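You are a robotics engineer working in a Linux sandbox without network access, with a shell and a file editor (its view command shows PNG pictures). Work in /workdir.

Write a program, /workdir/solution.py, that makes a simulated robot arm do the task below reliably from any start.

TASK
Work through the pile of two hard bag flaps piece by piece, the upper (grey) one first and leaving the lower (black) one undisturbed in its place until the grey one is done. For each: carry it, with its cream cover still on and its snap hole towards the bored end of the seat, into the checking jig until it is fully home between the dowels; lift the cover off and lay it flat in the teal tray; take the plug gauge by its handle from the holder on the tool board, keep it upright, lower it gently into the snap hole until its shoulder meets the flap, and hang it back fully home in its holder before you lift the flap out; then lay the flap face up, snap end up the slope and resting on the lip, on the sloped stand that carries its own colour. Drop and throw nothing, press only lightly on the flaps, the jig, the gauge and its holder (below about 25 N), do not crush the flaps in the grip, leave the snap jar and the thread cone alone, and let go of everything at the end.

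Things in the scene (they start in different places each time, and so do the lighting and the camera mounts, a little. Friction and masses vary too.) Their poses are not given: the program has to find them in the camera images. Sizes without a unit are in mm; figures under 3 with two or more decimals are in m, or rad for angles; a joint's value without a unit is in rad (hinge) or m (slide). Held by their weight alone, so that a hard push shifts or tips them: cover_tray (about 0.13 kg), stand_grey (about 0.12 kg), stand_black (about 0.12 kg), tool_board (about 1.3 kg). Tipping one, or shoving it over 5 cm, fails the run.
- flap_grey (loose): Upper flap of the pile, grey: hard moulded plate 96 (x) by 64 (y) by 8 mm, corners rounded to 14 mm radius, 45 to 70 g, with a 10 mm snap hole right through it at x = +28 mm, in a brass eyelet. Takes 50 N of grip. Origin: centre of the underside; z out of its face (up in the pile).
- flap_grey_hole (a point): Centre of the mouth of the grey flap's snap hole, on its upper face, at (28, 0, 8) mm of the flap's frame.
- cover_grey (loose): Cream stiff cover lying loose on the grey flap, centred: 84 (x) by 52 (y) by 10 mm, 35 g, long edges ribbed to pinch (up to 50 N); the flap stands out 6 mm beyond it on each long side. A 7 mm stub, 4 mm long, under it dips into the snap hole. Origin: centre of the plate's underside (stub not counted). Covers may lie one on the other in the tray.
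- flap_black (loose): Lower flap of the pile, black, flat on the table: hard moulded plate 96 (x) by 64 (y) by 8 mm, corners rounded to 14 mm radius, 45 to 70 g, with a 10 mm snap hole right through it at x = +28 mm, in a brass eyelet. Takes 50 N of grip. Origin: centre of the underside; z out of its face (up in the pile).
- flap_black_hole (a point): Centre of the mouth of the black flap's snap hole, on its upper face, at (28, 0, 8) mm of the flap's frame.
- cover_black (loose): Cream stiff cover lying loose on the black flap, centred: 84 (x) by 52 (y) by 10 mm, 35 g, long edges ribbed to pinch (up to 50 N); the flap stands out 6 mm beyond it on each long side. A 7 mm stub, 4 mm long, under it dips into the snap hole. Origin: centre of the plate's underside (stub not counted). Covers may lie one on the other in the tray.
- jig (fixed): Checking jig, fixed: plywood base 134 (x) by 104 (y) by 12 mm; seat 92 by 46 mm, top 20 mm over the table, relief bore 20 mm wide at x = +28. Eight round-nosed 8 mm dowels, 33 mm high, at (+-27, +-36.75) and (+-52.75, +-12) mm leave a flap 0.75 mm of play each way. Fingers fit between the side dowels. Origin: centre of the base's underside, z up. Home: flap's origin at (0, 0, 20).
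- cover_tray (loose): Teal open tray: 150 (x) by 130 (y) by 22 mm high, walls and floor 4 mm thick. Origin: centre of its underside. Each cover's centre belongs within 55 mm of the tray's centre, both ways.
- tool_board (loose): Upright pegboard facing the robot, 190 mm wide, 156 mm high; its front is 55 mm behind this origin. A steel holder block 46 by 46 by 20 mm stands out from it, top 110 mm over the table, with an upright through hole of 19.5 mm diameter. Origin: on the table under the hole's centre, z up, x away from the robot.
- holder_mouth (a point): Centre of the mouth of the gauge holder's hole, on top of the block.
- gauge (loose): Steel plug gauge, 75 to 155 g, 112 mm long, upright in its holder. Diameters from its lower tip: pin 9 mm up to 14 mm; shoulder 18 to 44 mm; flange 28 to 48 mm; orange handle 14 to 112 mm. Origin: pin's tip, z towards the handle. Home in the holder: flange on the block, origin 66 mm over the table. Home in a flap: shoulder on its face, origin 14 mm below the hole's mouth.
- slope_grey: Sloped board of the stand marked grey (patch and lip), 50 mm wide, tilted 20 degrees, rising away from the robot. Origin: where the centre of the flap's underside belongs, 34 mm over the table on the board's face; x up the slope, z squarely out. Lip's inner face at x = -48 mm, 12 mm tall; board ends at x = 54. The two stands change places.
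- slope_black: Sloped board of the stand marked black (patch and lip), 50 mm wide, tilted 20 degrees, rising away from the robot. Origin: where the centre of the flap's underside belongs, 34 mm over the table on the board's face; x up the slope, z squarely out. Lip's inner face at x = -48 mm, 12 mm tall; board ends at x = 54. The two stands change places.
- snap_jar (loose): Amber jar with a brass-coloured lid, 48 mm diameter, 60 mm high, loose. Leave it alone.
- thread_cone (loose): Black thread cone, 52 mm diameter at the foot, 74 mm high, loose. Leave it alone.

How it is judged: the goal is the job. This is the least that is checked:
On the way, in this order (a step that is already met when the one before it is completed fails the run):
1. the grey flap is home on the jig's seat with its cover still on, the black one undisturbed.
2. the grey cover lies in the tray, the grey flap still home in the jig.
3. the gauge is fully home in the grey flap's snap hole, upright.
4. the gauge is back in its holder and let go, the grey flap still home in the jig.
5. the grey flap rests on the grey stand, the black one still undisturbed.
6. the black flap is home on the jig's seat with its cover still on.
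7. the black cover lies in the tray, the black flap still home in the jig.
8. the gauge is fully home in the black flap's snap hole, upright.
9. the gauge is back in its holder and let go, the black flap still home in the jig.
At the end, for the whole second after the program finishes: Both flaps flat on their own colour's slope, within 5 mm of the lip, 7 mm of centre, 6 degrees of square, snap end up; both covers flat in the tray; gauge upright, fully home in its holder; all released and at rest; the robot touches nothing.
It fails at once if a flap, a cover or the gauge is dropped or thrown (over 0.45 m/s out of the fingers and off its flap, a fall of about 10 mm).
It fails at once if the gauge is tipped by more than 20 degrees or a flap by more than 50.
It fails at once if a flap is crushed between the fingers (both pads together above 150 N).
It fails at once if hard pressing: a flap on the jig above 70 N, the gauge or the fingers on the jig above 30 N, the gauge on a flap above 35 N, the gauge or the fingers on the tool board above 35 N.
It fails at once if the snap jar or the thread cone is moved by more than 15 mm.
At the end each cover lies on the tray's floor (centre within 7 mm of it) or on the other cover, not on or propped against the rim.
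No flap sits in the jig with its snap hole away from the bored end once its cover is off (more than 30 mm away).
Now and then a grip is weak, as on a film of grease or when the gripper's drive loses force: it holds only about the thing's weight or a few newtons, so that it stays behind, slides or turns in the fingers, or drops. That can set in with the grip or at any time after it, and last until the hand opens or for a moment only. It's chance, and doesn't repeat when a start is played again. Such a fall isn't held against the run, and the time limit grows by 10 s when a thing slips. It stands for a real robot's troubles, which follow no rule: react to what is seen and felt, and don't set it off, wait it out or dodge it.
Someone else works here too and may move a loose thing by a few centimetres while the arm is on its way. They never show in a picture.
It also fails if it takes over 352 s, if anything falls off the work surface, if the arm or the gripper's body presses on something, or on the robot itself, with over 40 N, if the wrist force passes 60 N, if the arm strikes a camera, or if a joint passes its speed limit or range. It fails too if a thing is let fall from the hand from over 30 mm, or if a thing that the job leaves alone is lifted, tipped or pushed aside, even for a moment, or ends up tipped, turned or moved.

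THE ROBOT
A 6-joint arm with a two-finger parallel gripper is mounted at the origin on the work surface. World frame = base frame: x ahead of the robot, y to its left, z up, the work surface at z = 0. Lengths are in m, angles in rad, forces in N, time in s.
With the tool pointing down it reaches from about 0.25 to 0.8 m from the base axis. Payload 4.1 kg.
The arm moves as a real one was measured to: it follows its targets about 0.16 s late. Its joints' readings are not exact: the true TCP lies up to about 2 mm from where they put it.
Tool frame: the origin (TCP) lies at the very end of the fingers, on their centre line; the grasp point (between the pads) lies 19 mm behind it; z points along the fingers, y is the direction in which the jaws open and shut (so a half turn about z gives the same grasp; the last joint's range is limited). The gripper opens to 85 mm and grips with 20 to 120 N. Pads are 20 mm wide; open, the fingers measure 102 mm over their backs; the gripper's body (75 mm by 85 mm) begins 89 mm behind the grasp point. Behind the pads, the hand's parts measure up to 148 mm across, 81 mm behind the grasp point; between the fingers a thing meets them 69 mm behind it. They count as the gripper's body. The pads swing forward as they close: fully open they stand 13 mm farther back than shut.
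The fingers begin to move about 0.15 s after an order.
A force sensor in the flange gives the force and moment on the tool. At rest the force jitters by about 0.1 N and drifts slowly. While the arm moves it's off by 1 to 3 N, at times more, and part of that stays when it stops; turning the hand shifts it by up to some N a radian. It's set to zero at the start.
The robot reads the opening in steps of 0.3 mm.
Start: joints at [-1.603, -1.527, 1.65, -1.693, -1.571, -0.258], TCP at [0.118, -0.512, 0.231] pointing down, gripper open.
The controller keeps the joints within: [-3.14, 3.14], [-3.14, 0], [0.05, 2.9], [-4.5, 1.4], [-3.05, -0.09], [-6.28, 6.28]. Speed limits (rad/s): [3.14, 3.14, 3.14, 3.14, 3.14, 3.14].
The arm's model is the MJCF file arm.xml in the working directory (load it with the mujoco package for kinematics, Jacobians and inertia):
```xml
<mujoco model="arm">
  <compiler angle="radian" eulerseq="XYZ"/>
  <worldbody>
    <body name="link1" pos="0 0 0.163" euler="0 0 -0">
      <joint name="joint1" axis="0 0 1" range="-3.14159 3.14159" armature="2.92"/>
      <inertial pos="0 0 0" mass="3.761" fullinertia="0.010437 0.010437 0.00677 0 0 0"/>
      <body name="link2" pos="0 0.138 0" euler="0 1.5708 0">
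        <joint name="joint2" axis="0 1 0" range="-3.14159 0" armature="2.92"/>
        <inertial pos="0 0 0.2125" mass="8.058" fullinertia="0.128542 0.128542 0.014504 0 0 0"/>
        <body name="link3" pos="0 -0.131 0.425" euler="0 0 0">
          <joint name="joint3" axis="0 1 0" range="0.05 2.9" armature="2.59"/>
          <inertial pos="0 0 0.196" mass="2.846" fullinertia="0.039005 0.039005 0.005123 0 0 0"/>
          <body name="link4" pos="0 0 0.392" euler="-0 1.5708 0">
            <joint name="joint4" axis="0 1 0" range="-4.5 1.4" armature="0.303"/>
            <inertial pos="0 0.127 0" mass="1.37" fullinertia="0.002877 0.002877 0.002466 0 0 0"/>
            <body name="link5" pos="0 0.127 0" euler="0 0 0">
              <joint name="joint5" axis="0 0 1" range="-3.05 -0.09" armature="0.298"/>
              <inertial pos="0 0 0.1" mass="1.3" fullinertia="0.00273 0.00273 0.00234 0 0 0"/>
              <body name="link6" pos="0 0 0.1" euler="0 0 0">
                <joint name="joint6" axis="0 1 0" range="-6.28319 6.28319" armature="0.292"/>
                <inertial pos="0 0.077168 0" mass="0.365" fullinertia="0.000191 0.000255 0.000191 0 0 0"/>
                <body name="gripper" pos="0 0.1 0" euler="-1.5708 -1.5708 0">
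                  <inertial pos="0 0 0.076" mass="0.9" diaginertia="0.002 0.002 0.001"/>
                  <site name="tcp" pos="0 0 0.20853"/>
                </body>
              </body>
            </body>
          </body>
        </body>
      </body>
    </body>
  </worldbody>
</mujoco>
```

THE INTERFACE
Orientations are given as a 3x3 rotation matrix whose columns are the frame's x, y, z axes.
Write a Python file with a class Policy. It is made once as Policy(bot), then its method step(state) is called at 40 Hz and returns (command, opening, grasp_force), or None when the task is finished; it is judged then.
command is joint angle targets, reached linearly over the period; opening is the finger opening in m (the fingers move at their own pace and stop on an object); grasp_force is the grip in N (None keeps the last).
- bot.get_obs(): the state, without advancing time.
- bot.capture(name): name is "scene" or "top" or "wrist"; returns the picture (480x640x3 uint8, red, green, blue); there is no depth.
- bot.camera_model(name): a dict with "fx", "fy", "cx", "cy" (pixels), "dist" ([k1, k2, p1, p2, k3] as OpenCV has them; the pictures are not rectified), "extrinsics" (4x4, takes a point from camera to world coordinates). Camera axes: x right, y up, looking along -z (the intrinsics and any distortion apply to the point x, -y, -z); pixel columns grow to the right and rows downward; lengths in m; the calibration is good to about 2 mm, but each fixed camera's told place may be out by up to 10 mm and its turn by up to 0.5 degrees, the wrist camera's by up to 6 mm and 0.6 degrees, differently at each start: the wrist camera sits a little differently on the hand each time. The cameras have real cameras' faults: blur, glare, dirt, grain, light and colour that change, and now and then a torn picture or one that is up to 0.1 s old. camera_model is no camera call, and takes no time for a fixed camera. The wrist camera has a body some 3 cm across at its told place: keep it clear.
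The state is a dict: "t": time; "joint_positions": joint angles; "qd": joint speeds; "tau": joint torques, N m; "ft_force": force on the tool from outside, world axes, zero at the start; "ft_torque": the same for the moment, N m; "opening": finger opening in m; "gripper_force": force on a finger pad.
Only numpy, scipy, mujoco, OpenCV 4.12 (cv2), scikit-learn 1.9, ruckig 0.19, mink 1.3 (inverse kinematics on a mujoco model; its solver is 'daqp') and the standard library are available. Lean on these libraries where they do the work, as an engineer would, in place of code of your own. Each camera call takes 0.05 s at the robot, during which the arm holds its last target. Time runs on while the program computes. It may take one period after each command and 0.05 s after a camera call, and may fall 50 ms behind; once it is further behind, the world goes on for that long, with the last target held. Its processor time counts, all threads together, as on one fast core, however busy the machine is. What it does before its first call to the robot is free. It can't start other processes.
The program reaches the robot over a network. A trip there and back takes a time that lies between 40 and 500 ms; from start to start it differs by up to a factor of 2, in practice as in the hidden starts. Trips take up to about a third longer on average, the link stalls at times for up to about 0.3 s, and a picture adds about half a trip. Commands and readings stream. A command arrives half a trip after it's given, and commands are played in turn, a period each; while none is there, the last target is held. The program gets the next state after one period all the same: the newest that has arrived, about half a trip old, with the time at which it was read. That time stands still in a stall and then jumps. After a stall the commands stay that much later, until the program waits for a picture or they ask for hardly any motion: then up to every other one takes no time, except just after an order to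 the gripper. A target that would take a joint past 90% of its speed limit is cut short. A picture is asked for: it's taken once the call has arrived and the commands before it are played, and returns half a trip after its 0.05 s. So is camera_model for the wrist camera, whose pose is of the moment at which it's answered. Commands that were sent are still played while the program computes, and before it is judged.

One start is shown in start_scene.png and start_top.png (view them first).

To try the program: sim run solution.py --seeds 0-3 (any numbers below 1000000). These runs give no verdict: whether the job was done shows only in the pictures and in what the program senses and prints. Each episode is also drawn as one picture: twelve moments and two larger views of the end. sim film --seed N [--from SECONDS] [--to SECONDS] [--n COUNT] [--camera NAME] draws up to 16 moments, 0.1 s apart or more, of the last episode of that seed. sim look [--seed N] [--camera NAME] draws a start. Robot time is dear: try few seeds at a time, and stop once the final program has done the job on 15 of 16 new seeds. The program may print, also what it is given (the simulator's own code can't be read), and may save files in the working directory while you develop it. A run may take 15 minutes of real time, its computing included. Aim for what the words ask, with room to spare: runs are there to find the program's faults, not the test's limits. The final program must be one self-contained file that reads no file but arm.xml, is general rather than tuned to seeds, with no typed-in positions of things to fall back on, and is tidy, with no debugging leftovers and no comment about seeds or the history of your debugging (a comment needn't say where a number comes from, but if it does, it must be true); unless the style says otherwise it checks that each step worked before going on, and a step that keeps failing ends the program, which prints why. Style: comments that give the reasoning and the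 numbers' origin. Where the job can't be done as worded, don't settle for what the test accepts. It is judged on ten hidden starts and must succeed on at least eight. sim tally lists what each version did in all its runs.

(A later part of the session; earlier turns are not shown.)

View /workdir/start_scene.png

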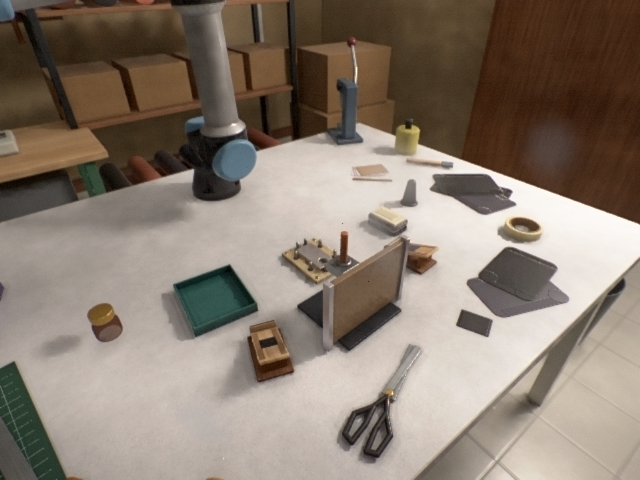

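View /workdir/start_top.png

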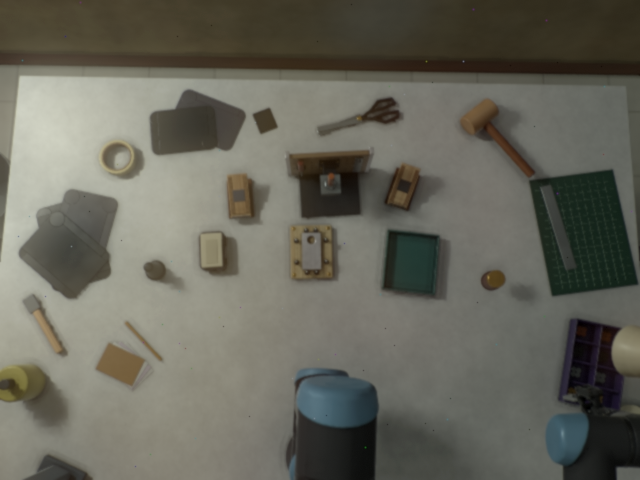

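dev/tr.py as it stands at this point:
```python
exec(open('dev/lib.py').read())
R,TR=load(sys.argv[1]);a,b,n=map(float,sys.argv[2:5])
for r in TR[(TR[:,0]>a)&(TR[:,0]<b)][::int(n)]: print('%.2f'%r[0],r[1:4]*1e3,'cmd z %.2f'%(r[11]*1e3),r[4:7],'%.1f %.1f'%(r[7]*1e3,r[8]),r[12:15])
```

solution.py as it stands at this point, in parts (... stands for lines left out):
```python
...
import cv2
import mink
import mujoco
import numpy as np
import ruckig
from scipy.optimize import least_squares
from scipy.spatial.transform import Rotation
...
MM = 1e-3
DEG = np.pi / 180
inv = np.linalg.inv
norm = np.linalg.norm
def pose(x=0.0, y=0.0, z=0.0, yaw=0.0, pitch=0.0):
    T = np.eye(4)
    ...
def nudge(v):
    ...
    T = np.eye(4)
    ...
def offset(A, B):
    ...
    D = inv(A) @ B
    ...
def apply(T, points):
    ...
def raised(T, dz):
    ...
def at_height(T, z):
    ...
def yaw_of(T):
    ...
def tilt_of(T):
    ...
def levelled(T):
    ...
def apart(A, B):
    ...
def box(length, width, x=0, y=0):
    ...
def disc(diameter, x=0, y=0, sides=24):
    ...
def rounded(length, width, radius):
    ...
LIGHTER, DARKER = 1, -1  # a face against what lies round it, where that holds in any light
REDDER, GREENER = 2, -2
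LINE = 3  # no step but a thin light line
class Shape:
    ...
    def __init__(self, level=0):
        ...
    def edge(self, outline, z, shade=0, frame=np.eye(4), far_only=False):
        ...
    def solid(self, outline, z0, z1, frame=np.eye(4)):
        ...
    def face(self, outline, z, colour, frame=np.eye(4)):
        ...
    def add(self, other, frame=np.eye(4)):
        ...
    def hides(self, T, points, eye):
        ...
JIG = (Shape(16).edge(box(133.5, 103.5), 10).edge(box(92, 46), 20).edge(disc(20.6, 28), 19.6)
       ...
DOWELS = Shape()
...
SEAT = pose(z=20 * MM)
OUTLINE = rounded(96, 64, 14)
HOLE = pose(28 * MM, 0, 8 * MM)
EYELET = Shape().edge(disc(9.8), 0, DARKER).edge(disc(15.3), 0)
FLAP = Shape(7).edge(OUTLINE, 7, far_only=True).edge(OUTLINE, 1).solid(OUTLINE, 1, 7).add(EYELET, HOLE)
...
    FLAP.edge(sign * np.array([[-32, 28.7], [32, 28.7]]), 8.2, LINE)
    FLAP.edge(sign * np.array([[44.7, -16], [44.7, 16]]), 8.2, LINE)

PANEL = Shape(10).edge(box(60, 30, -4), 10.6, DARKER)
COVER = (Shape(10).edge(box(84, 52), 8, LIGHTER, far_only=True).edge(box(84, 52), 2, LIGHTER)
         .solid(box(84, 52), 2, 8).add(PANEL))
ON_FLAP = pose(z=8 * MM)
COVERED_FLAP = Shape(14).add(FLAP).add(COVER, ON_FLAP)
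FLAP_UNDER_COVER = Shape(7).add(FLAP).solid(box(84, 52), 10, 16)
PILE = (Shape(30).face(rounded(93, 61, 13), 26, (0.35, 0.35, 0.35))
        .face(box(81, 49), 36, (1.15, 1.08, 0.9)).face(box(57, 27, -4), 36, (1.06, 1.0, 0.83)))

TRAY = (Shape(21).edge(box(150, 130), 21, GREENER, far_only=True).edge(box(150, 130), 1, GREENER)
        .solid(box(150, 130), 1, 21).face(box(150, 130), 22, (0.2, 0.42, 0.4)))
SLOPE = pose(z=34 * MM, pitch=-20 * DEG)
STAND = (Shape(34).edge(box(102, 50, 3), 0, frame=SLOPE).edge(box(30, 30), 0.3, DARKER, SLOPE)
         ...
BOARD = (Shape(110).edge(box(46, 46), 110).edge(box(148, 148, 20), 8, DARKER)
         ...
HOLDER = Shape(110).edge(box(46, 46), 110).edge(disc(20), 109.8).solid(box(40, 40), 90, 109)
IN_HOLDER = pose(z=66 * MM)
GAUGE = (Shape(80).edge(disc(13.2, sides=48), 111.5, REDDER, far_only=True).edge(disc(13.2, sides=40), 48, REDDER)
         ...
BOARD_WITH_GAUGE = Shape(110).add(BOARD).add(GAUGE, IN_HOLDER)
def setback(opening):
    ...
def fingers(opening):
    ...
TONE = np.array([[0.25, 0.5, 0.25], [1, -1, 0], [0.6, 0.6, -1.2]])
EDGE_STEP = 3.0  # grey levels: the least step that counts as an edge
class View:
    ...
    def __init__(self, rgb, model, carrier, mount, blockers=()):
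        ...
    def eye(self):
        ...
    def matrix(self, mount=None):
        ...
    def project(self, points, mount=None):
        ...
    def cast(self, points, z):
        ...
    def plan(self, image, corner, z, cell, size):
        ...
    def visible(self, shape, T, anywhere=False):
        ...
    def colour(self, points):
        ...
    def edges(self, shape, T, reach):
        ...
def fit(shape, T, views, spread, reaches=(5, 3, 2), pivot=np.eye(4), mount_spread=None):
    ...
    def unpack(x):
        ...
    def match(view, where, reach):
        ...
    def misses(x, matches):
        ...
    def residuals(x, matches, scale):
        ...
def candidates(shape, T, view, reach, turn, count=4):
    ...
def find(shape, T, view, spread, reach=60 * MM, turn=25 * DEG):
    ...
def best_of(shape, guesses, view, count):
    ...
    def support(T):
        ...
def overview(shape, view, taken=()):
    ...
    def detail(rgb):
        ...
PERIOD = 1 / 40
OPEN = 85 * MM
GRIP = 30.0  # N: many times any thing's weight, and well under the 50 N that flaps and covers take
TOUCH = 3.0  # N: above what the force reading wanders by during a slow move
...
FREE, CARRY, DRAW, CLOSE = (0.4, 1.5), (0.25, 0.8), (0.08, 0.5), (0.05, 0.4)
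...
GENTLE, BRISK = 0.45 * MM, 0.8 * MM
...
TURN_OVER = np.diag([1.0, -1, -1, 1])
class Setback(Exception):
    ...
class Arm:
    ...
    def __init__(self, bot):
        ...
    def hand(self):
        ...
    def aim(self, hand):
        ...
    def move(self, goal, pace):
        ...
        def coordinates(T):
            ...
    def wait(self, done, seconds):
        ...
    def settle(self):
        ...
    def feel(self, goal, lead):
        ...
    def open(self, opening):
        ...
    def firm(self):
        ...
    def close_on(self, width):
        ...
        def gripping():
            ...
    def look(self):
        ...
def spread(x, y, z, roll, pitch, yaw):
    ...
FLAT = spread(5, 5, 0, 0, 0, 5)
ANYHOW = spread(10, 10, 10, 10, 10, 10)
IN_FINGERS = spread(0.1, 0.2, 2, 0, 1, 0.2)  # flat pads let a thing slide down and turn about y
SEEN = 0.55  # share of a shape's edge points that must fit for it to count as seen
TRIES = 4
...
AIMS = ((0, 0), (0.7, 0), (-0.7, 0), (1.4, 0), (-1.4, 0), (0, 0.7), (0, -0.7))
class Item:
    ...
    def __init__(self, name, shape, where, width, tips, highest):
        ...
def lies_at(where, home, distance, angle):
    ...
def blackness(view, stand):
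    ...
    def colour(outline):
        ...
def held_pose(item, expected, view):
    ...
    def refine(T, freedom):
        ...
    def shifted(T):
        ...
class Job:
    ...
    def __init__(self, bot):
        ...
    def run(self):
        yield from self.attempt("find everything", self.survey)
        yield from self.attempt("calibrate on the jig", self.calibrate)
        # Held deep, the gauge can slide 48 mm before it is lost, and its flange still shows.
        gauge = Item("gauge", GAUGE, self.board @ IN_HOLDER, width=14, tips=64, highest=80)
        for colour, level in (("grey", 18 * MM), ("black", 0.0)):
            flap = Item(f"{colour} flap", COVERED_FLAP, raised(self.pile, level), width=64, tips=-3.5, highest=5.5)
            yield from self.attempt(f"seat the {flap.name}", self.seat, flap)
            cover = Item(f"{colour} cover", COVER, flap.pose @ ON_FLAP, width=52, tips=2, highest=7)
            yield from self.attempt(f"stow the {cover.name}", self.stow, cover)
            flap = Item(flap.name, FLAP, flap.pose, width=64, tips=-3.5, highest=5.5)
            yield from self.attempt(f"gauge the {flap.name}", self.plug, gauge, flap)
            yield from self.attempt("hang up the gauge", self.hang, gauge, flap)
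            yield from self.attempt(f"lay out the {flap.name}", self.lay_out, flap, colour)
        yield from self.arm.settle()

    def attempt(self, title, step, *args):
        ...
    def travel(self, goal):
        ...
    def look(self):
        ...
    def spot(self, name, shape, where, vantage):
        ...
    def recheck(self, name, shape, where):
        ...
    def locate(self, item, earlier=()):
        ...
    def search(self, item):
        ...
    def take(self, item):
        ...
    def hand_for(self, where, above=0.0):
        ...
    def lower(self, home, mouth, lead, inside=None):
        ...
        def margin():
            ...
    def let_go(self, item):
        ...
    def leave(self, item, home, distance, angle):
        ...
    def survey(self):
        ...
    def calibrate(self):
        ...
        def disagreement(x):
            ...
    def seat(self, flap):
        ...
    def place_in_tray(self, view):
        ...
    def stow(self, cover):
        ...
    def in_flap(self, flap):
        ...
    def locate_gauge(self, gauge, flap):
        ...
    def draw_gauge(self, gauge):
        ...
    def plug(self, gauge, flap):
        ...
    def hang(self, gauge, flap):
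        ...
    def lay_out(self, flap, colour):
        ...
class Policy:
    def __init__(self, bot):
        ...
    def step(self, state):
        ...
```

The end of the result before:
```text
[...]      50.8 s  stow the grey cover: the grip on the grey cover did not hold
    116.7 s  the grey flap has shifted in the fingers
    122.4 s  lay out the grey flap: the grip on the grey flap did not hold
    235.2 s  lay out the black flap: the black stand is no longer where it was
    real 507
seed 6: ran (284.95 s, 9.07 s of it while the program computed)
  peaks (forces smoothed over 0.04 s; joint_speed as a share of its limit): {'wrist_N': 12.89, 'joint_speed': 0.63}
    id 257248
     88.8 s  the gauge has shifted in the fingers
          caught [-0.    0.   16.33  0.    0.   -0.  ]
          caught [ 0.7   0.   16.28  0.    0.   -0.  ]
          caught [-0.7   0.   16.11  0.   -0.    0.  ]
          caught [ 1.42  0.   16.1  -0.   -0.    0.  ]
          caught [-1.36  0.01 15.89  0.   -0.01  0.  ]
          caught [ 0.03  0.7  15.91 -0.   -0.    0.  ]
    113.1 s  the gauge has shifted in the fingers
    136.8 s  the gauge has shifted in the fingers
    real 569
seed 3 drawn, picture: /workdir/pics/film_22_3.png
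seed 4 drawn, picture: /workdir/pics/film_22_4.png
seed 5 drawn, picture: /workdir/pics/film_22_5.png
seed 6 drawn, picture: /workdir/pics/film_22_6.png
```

```bash
cd /workdir; grep -E -B3 -A3 "did not hold|no longer" logs/a.txt | cut -c1-150; echo; awk '/^seed 6:/{p=1} p' logs/a.txt | sed -n 36,85p
```

```text
     43.3 s  seat the grey flap: done
        17  44.3 locate grey cover 0.75 [468.93  15.38  27.72  -6.02] [-0.05 -0.11  0.    0.    0.    0.05]
        18  47.0 grip grey cover 0.92 [468.9   15.39  32.69  -6.01] [ 0. -0.  0.  0.  0. -0.]
     52.8 s  stow the grey cover: the grip on the grey cover did not hold
        19  53.8 locate grey cover 0.73 [468.95  15.3   27.72  -6.02] [ 0.03 -0.07  0.    0.    0.   -0.  ]
        20  56.5 grip grey cover 0.94 [468.93  15.31  32.7   -6.01] [-0.  0. -0.  0.  0.  0.]
        21  60.0 grip grey cover 0.88 [ 475.92 -225.03   61.17 -104.  ] [ 0.  0.  0. -0. -0.  0.]
--
        50 131.1 recheck grey stand 0.71 [627.47 214.48  -0.28  -0.57] [-1.27  1.79  0.    0.    0.    0.06]
        51 131.5 grip grey flap 0.85 [580.82 213.2   48.16  -0.63] [ 0.  0.  0.  0. -0. -0.]
        52 131.5 recheck grey stand 0.71 [627.4  214.48  -0.28  -0.57] [-1.33  1.79  0.    0.    0.    0.06]
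    131.8 s  lay out the grey flap: the grey stand is no longer where it was
        53 134.1 grip grey flap 0.84 [594.61 298.05  84.33  -0.63] [ 0.  0.  0.  0. -0.  0.]
        54 134.1 spot grey stand 0.80 [620.75 216.11  -0.28  -0.7 ] [-8.01  3.35  0.    0.    0.   -0.07]
          blackness 0.29550818
--
        89 234.5 locate black flap 0.81 [469.04  15.55  19.72  -6.25] [-0.37 -0.16  0.    0.    0.   -0.03]
        90 237.4 grip black flap 0.86 [468.79  15.65  19.38  -6.55] [-0.25  0.08 -5.34  0.    1.19 -0.3 ]
    237.6 s  the black flap has shifted in the fingers
    243.9 s  lay out the black flap: the grip on the black flap did not hold
        91 244.8 locate black flap 0.82 [469.2   15.63  19.72  -6.45] [ 0.16  0.1   0.    0.    0.   -0.19]
        92 247.7 grip black flap 0.82 [469.17  15.64  24.68  -6.45] [ 0.  0.  0. -0.  0.  0.]
        93 251.8 grip black flap 0.71 [ 600.01 -250.79   84.33   -7.  ] [ 0.  0.  0. -0. -0.  0.]
--
        13  25.9 locate grey flap 0.82 [486.5  251.7   17.73 -16.73] [ 0.05 -0.05  0.    0.    0.   -0.04]
        14  28.8 grip grey flap 0.76 [486.87 251.59  18.65 -16.85] [ 0.42 -0.02 -4.07  0.   -0.75 -0.14]
     29.1 s  the grey flap has shifted in the fingers
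     35.7 s  seat the grey flap: the grip on the grey flap did not hold
        15  37.5 spot grey flap 0.79 [486.41 251.7   17.73 -16.81] [-0.06 -0.05  0.    0.    0.   -0.1 ]
          panel [np.float64(0.9166666666666666), np.float64(0.4666666666666667)]
        16  39.8 locate grey flap 0.75 [486.41 251.66  17.73 -16.9 ] [ 0.01 -0.04  0.    0.    0.   -0.09]
--
        49 131.5 recheck grey stand 0.70 [638.16 196.62  -0.27  11.84] [-1.47  1.67  0.    0.    0.   -0.19]
        50 131.9 grip grey flap 0.85 [593.1  185.31  48.17  12.03] [ 0. -0.  0. -0. -0. -0.]
        51 131.9 recheck grey stand 0.67 [638.14 196.62  -0.27  11.77] [-1.49  1.68  0.    0.    0.   -0.25]
    132.1 s  lay out the grey flap: the grey stand is no longer where it was
        52 134.3 grip grey flap 0.85 [587.96 271.12  84.34  12.03] [ 0.  0.  0. -0.  0.  0.]
        53 134.3 spot grey stand 0.67 [631.49 196.55  -0.27  11.96] [-8.01  3.    0.    0.    0.   -0.07]
          blackness 0.30185255
--
    167.0 s  seat the black flap: done
        63 168.0 locate black cover 0.87 [479.14  30.01  27.73  13.51] [-0.09 -0.06  0.    0.    0.    0.04]
        64 170.6 grip black cover 0.84 [479.11  30.01  32.7   13.52] [ 0.  0.  0. -0. -0. -0.]
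    176.3 s  stow the black cover: the grip on the black cover did not hold
        65 177.2 locate black cover 0.85 [479.2   29.98  27.73  13.48] [ 0.05 -0.04  0.    0.    0.   -0.04]
        66 179.8 grip black cover 0.85 [479.18  29.98  32.7   13.48] [ 0.  0.  0. -0.  0. -0.]
        67 183.2 grip black cover 0.74 [ 485.24 -253.44   61.18  -82.94] [ 0.  0. -0. -0. -0.  0.]
--
        90 241.1 locate black flap 0.77 [479.22  30.2   19.73  13.65] [-0.42 -0.14  0.    0.    0.    0.33]
        91 243.9 grip black flap 0.84 [478.85  30.21  19.77  13.58] [-0.34  0.09 -4.94 -0.    1.   -0.07]
    244.2 s  the black flap has shifted in the fingers
    247.0 s  lay out the black flap: the grip on the black flap did not hold
        92 247.9 locate black flap 0.77 [479.07  30.28  19.73  13.66] [-0.12  0.12  0.    0.    0.    0.01]
        93 250.6 grip black flap 0.77 [479.05  30.3   24.69  13.66] [-0.  0.  0.  0. -0. -0.]
        94 254.7 grip black flap 0.73 [ 615.38 -267.86   84.34   -0.  ] [-0. -0.  0. -0. -0.  0.]
--
        17  42.4 locate grey cover 0.95 [488.47  24.98  27.72  -3.05] [-0.04  0.02  0.    0.    0.   -0.  ]
        18  45.0 grip grey cover 0.95 [488.35  24.91  27.26  -3.17] [-0.11 -0.08 -5.45 -0.    0.82 -0.13]
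     45.2 s  the grey cover has shifted in the fingers
     50.8 s  stow the grey cover: the grip on the grey cover did not hold
        19  51.6 locate grey cover 0.94 [488.53  24.98  27.72  -3.21] [ 0.06  0.    0.    0.    0.   -0.16]
        20  54.3 grip grey cover 0.93 [488.51  24.99  32.7   -3.2 ] [ 0.  0.  0. -0.  0.  0.]
        21  57.6 grip grey cover 0.77 [ 461.67 -221.     61.17  -90.  ] [ 0.  0.  0. -0. -0. -0.]
--
        43 113.8 locate grey flap 0.92 [488.55  25.06  19.72  -3.05] [-0.25 -0.2   0.    0.    0.    0.05]
        44 116.5 grip grey flap 0.86 [488.43  25.13  19.45  -3.25] [-0.11  0.07 -5.25 -0.01  0.84 -0.22]
    116.7 s  the grey flap has shifted in the fingers
    122.4 s  lay out the grey flap: the grip on the grey flap did not hold
        45 123.2 locate grey flap 0.90 [488.69  25.11  19.72  -3.18] [ 0.13  0.06  0.    0.    0.   -0.14]
        46 125.8 grip grey flap 0.84 [488.64  25.12  24.67  -3.18] [ 0.  0.  0. -0. -0.  0.]
        47 130.0 grip grey flap 0.74 [ 595.38 -271.21   84.32   -7.  ] [ 0.  0.  0.  0.  0. -0.]
--
        88 234.5 recheck black stand 0.75 [656.79 185.67  -0.28 -12.63] [-1.39  1.65  0.    0.    0.    0.01]
        89 235.0 grip black flap 0.74 [611.05 194.23  48.15 -12.64] [ 0.  0.  0.  0. -0. -0.]
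        90 235.0 recheck black stand 0.76 [656.79 185.64  -0.28 -12.58] [-1.39  1.62  0.    0.    0.    0.06]
    235.2 s  lay out the black flap: the black stand is no longer where it was
        91 237.3 grip black flap 0.81 [642.2  274.35  84.32 -12.64] [ 0. -0.  0. -0. -0.  0.]
        92 237.3 spot black stand 0.57 [650.13 187.67  -0.28 -11.11] [-8.34  2.14  0.    0.    0.    1.52]
          blackness 0.45603237

        23  71.6 confirm grey cover 0.69 [ 505.73 -243.95    6.11  -91.66] [-0.22  0.06  0.   -0.   -0.   -0.06]
     71.8 s  stow the grey cover: done
        24  74.4 spot grey flap 0.88 [460.74   4.07  19.73   3.75] [ 0.14  0.34  0.    0.    0.   -0.04]
        25  74.4 hole  0.98 [488.82   5.82  27.73   3.75] [ 0.14 -0.09  0.    0.    0.   -0.  ]
        26  77.0 spot tool board 0.73 [639.39  21.83  -0.27   0.73] [4.45 0.11 0.   0.   0.   0.73]
        27  78.8 locate gauge 0.95 [639.48  21.66  65.73   0.73] [ 0.09 -0.16  0.    0.    0.   -0.  ]
        28  82.2 grip gauge 0.74 [639.45  21.74  70.6    0.73] [ 0. -0.  0.  0. -0. -0.]
        29  83.9 grip gauge 0.72 [639.46  21.74 115.6    0.73] [-0.  0.  0.  0.  0.  0.]
        30  86.5 grip gauge 0.67 [488.74   5.85  73.64   0.73] [ 0.  0.  0.  0. -0.  0.]
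        31  88.5 grip gauge 0.79 [483.     6.05  35.39   0.73] [-5.73  0.28  2.75  0.    3.9  -0.  ]
     88.8 s  the gauge has shifted in the fingers
          caught [-0.    0.   16.33  0.    0.   -0.  ]
        32  93.0 grip gauge 0.74 [488.8    5.83  30.07   0.73] [ 0.  0. -0.  0. -0.  0.]
          caught [ 0.7   0.   16.28  0.    0.   -0.  ]
        33  96.7 grip gauge 0.72 [489.5    5.84  30.01   0.73] [ 0.  0.  0. -0. -0.  0.]
          caught [-0.7   0.   16.11  0.   -0.    0.  ]
        34 100.6 grip gauge 0.74 [488.1    5.83  29.85   0.73] [-0.  0.  0.  0. -0.  0.]
          caught [ 1.42  0.   16.1  -0.   -0.    0.  ]
        35 104.6 grip gauge 0.80 [490.23   5.85  29.84   0.73] [ 0. -0.  0. -0.  0.  0.]
          caught [-1.36  0.01 15.89  0.   -0.01  0.  ]
        36 108.7 grip gauge 0.82 [487.44   5.81  29.62   0.73] [ 0.  0. -0. -0. -0. -0.]
          caught [ 0.03  0.7  15.91 -0.   -0.    0.  ]
        37 112.8 grip gauge 0.83 [493.07   6.54  28.15   0.73] [ 4.24 -0.05 -1.48 -0.   -2.95 -0.  ]
    113.1 s  the gauge has shifted in the fingers
        38 120.0 grip gauge 0.76 [488.75   5.17  25.14   0.73] [ 0.  0.  0. -0.  0. -0.]
          touch True [-0.07 -0.67  0.48  0.01  0.01 -0.  ]
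        39 124.9 grip gauge 0.74 [488.75   5.16  14.23   0.73] [ 0. -0.  0.  0.  0. -0.]
    127.0 s  gauge the grey flap: done
        40 128.2 locate gauge 0.92 [488.18   4.99  13.73   0.73] [-0.65 -0.83  0.    0.    0.   -0.  ]
        41 131.5 grip gauge 0.78 [488.09   5.02  18.64   0.73] [ 0.  0.  0. -0.  0.  0.]
        42 134.8 grip gauge 0.86 [589.31  21.21 117.61   0.73] [ 0.  0.  0.  0.  0. -0.]
        43 134.8 spot tool board 0.70 [639.1   21.78  -0.27   0.69] [-0.29 -0.05  0.    0.    0.   -0.04]
        44 134.8 block  1.00 [639.45  21.89  -0.27   0.69] [0.35 0.11 0.   0.   0.   0.  ]
        45 136.6 grip gauge 0.81 [639.4   21.92 112.07   0.69] [ 0.02  0.01 -5.53  0.   -0.12 -0.  ]
    136.8 s  the gauge has shifted in the fingers
        46 136.6 recheck tool board 0.56 [640.23  21.74  -0.27   0.79] [ 0.78 -0.15  0.    0.    0.    0.1 ]
        47 143.7 grip gauge 0.79 [639.36  21.9   93.09   0.69] [-0.  0.  0. -0.  0. -0.]
          touch True [-0.01  0.   -0.01  0.    0.   -0.  ]
        48 152.4 confirm gauge 0.89 [639.67  21.84  65.73   0.69] [ 0.21 -0.05  0.    0.    0.    0.  ]
    152.7 s  hang up the gauge: done
        49 155.1 locate grey flap 0.80 [460.38   3.66  19.73   3.36] [-0.52 -0.3   0.    0.    0.   -0.38]
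        50 157.9 grip grey flap 0.79 [460.36   3.67  24.7    3.37] [0. 0. 0. 0. 0. 0.]
        51 161.9 grip grey flap 0.73 [592.81 275.81  84.34   7.  ] [ 0. -0.  0. -0.  0.  0.]
        52 161.9 spot grey stand 0.62 [638.16 192.15  -0.27   4.63] [-0.21 -3.57  0.    0.    0.   -2.37]
          blackness 0.29287758
        53 164.5 grip grey flap 0.76 [590.42 188.28  48.18   4.63] [ 0.  0. -0.  0. -0. -0.]
        54 164.5 recheck grey stand 0.63 [638.03 192.15  -0.27   4.5 ] [-0.13  0.01  0.    0.    0.   -0.13]
        55 166.1 grip grey flap 0.77 [633.42 191.76  55.35   4.63] [-0.  0. -0.  0.  0.  0.]
          touch True [ 0.01 -0.01  0.37 -0.   -0.   -0.  ]
        56 172.7 confirm grey flap 0.85 [638.23 192.42  33.76   4.39] [ 0.09  0.27 -0.   -0.    0.   -0.22]
```

```bash
cd /workdir; cat > dev/show2.py <<'E'
exec(open('dev/lib.py').read())
ims=[];n=int(sys.argv[1])
for a in sys.argv[2:]:
  f,ii=a.split(':');R,TR=load(f)
  for i in ii.split(','):
    full=i.endswith('f');i=int(i.rstrip('f'))
    r=R[i];im=draw(rv(r),globals()[r['shape'] or 'COVERED_FLAP'],r['T'],1800//n,full=full);cv2.putText(im,'%s %d %s %s %.2f'%(f,i,r['kind'],r['name'],r['share']),(5,20),0,.55,(0,255,255),2);ims.append(im)
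grid(ims,n)
E
python dev/show2.py 4 247320:48,54,50,54f 221696:47,53 231850:86,92 257248:30,31,32,37,39,45,46,52; grep -E "blackness|panel|recheck" logs/a.txt | cut -c1-130
```

View /workdir/pics/m.png

```text
          blackness 0.11406968 0.5277614
          panel [np.float64(0.9666666666666667), np.float64(0.5666666666666667)]
        26  63.6 recheck tray 0.80 [ 460.28 -215.07   -0.28  -17.05] [-0.29  0.47  0.    0.    0.   -0.03]
        42 106.6 recheck tool board 0.66 [640.07  -8.86  -0.28   6.72] [ 0.99 -0.11  0.    0.    0.   -0.09]
          blackness 0.2434369
        50 131.1 recheck grey stand 0.71 [627.47 214.48  -0.28  -0.57] [-1.27  1.79  0.    0.    0.    0.06]
        52 131.5 recheck grey stand 0.71 [627.4  214.48  -0.28  -0.57] [-1.33  1.79  0.    0.    0.    0.06]
          blackness 0.29550818
        56 136.7 recheck grey stand 0.95 [620.42 214.84  -0.28  -0.75] [-0.31 -1.27  0.    0.    0.   -0.05]
          panel [np.float64(0.9), np.float64(0.5166666666666667)]
        70 177.3 recheck tray 0.81 [ 460.59 -215.26   -0.28  -17.06] [ 0.07  0.32  0.    0.    0.   -0.02]
        86 219.9 recheck tool board 0.66 [640.08  -8.85  -0.28   6.71] [ 0.96 -0.1   0.    0.    0.   -0.09]
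          blackness 0.5173752
        96 254.4 recheck black stand 0.93 [ 643.59 -186.2    -0.28   -5.7 ] [0.11 0.19 0.   0.   0.   0.04]
          blackness -0.01352524 0.35817388
          panel [np.float64(0.9833333333333333), np.float64(0.5833333333333334)]
          panel [np.float64(0.9166666666666666), np.float64(0.4666666666666667)]
        25  66.2 recheck tray 0.87 [ 486.89 -267.76   -0.27    7.12] [-0.14  0.61  0.    0.    0.    0.07]
        41 107.7 recheck tool board 0.71 [639.34   9.31  -0.27  -0.07] [ 1.12 -0.18  0.    0.    0.   -0.1 ]
          blackness -0.8511898
        49 131.5 recheck grey stand 0.70 [638.16 196.62  -0.27  11.84] [-1.47  1.67  0.    0.    0.   -0.19]
        51 131.9 recheck grey stand 0.67 [638.14 196.62  -0.27  11.77] [-1.49  1.68  0.    0.    0.   -0.25]
          blackness 0.30185255
        55 136.8 recheck grey stand 0.85 [631.53 195.46  -0.27  11.86] [-0.18 -1.07  0.    0.    0.   -0.1 ]
          panel [np.float64(0.8666666666666667), np.float64(0.4666666666666667)]
        71 185.3 recheck tray 0.90 [ 487.14 -267.91   -0.27    7.13] [0.12 0.15 0.   0.   0.   0.04]
        87 226.7 recheck tool board 0.72 [639.35   9.31  -0.27  -0.05] [ 1.11 -0.19  0.    0.    0.   -0.08]
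          blackness 0.42193872
        97 257.2 recheck black stand 0.93 [ 653.1  -200.37   -0.27    1.31] [-0.05  0.16  0.    0.    0.    0.19]
          blackness -0.034954447 0.5693405
          panel [np.float64(1.0), np.float64(0.5666666666666667)]
        24  59.7 recheck tray 0.98 [ 465.09 -238.15   -0.28    1.98] [-0.01 -0.33  0.    0.    0.   -0.34]
        40  99.4 recheck tool board 0.79 [618.81  20.39  -0.28   3.13] [ 0.55  0.06  0.    0.    0.   -0.14]
          blackness -0.19066425
        50 132.5 recheck grey stand 0.75 [ 637.45 -206.14   -0.28   -2.5 ] [-0.4   0.58  0.    0.    0.    0.54]
          panel [np.float64(1.0), np.float64(0.5833333333333334)]
        64 171.5 recheck tray 0.98 [ 465.36 -238.17   -0.28    2.02] [ 0.26 -0.44  0.    0.    0.   -0.3 ]
        80 211.5 recheck tool board 0.79 [618.81  20.4   -0.28   3.14] [ 0.58  0.09  0.    0.    0.   -0.15]
          blackness 0.45195004
        88 234.5 recheck black stand 0.75 [656.79 185.67  -0.28 -12.63] [-1.39  1.65  0.    0.    0.    0.01]
        90 235.0 recheck black stand 0.76 [656.79 185.64  -0.28 -12.58] [-1.39  1.62  0.    0.    0.    0.06]
          blackness 0.45603237
        94 239.9 recheck black stand 0.93 [649.84 187.17  -0.28 -12.21] [-0.18 -0.54  0.    0.    0.   -1.1 ]
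          blackness 0.16102959 0.39272746
          panel [np.float64(1.0), np.float64(0.6)]
        22  54.2 recheck tray 0.98 [ 473.2  -242.76   -0.27   -1.68] [-0.19  0.51  0.    0.    0.   -0.07]
        46 136.6 recheck tool board 0.56 [640.23  21.74  -0.27   0.79] [ 0.78 -0.15  0.    0.    0.    0.1 ]
          blackness 0.29287758
        54 164.5 recheck grey stand 0.63 [638.03 192.15  -0.27   4.5 ] [-0.13  0.01  0.    0.    0.   -0.13]
          panel [np.float64(1.0), np.float64(0.6)]
        68 206.0 recheck tray 0.99 [ 473.56 -242.77   -0.27   -1.55] [0.18 0.38 0.   0.   0.   0.03]
        84 249.0 recheck tool board 0.60 [640.19  21.72  -0.27   0.74] [ 0.75 -0.19  0.    0.    0.   -0.01]
          blackness 0.39308566
        92 273.3 recheck black stand 0.92 [ 647.67 -190.45   -0.27   -0.77] [0.04 0.14 0.   0.   0.   0.27]
```

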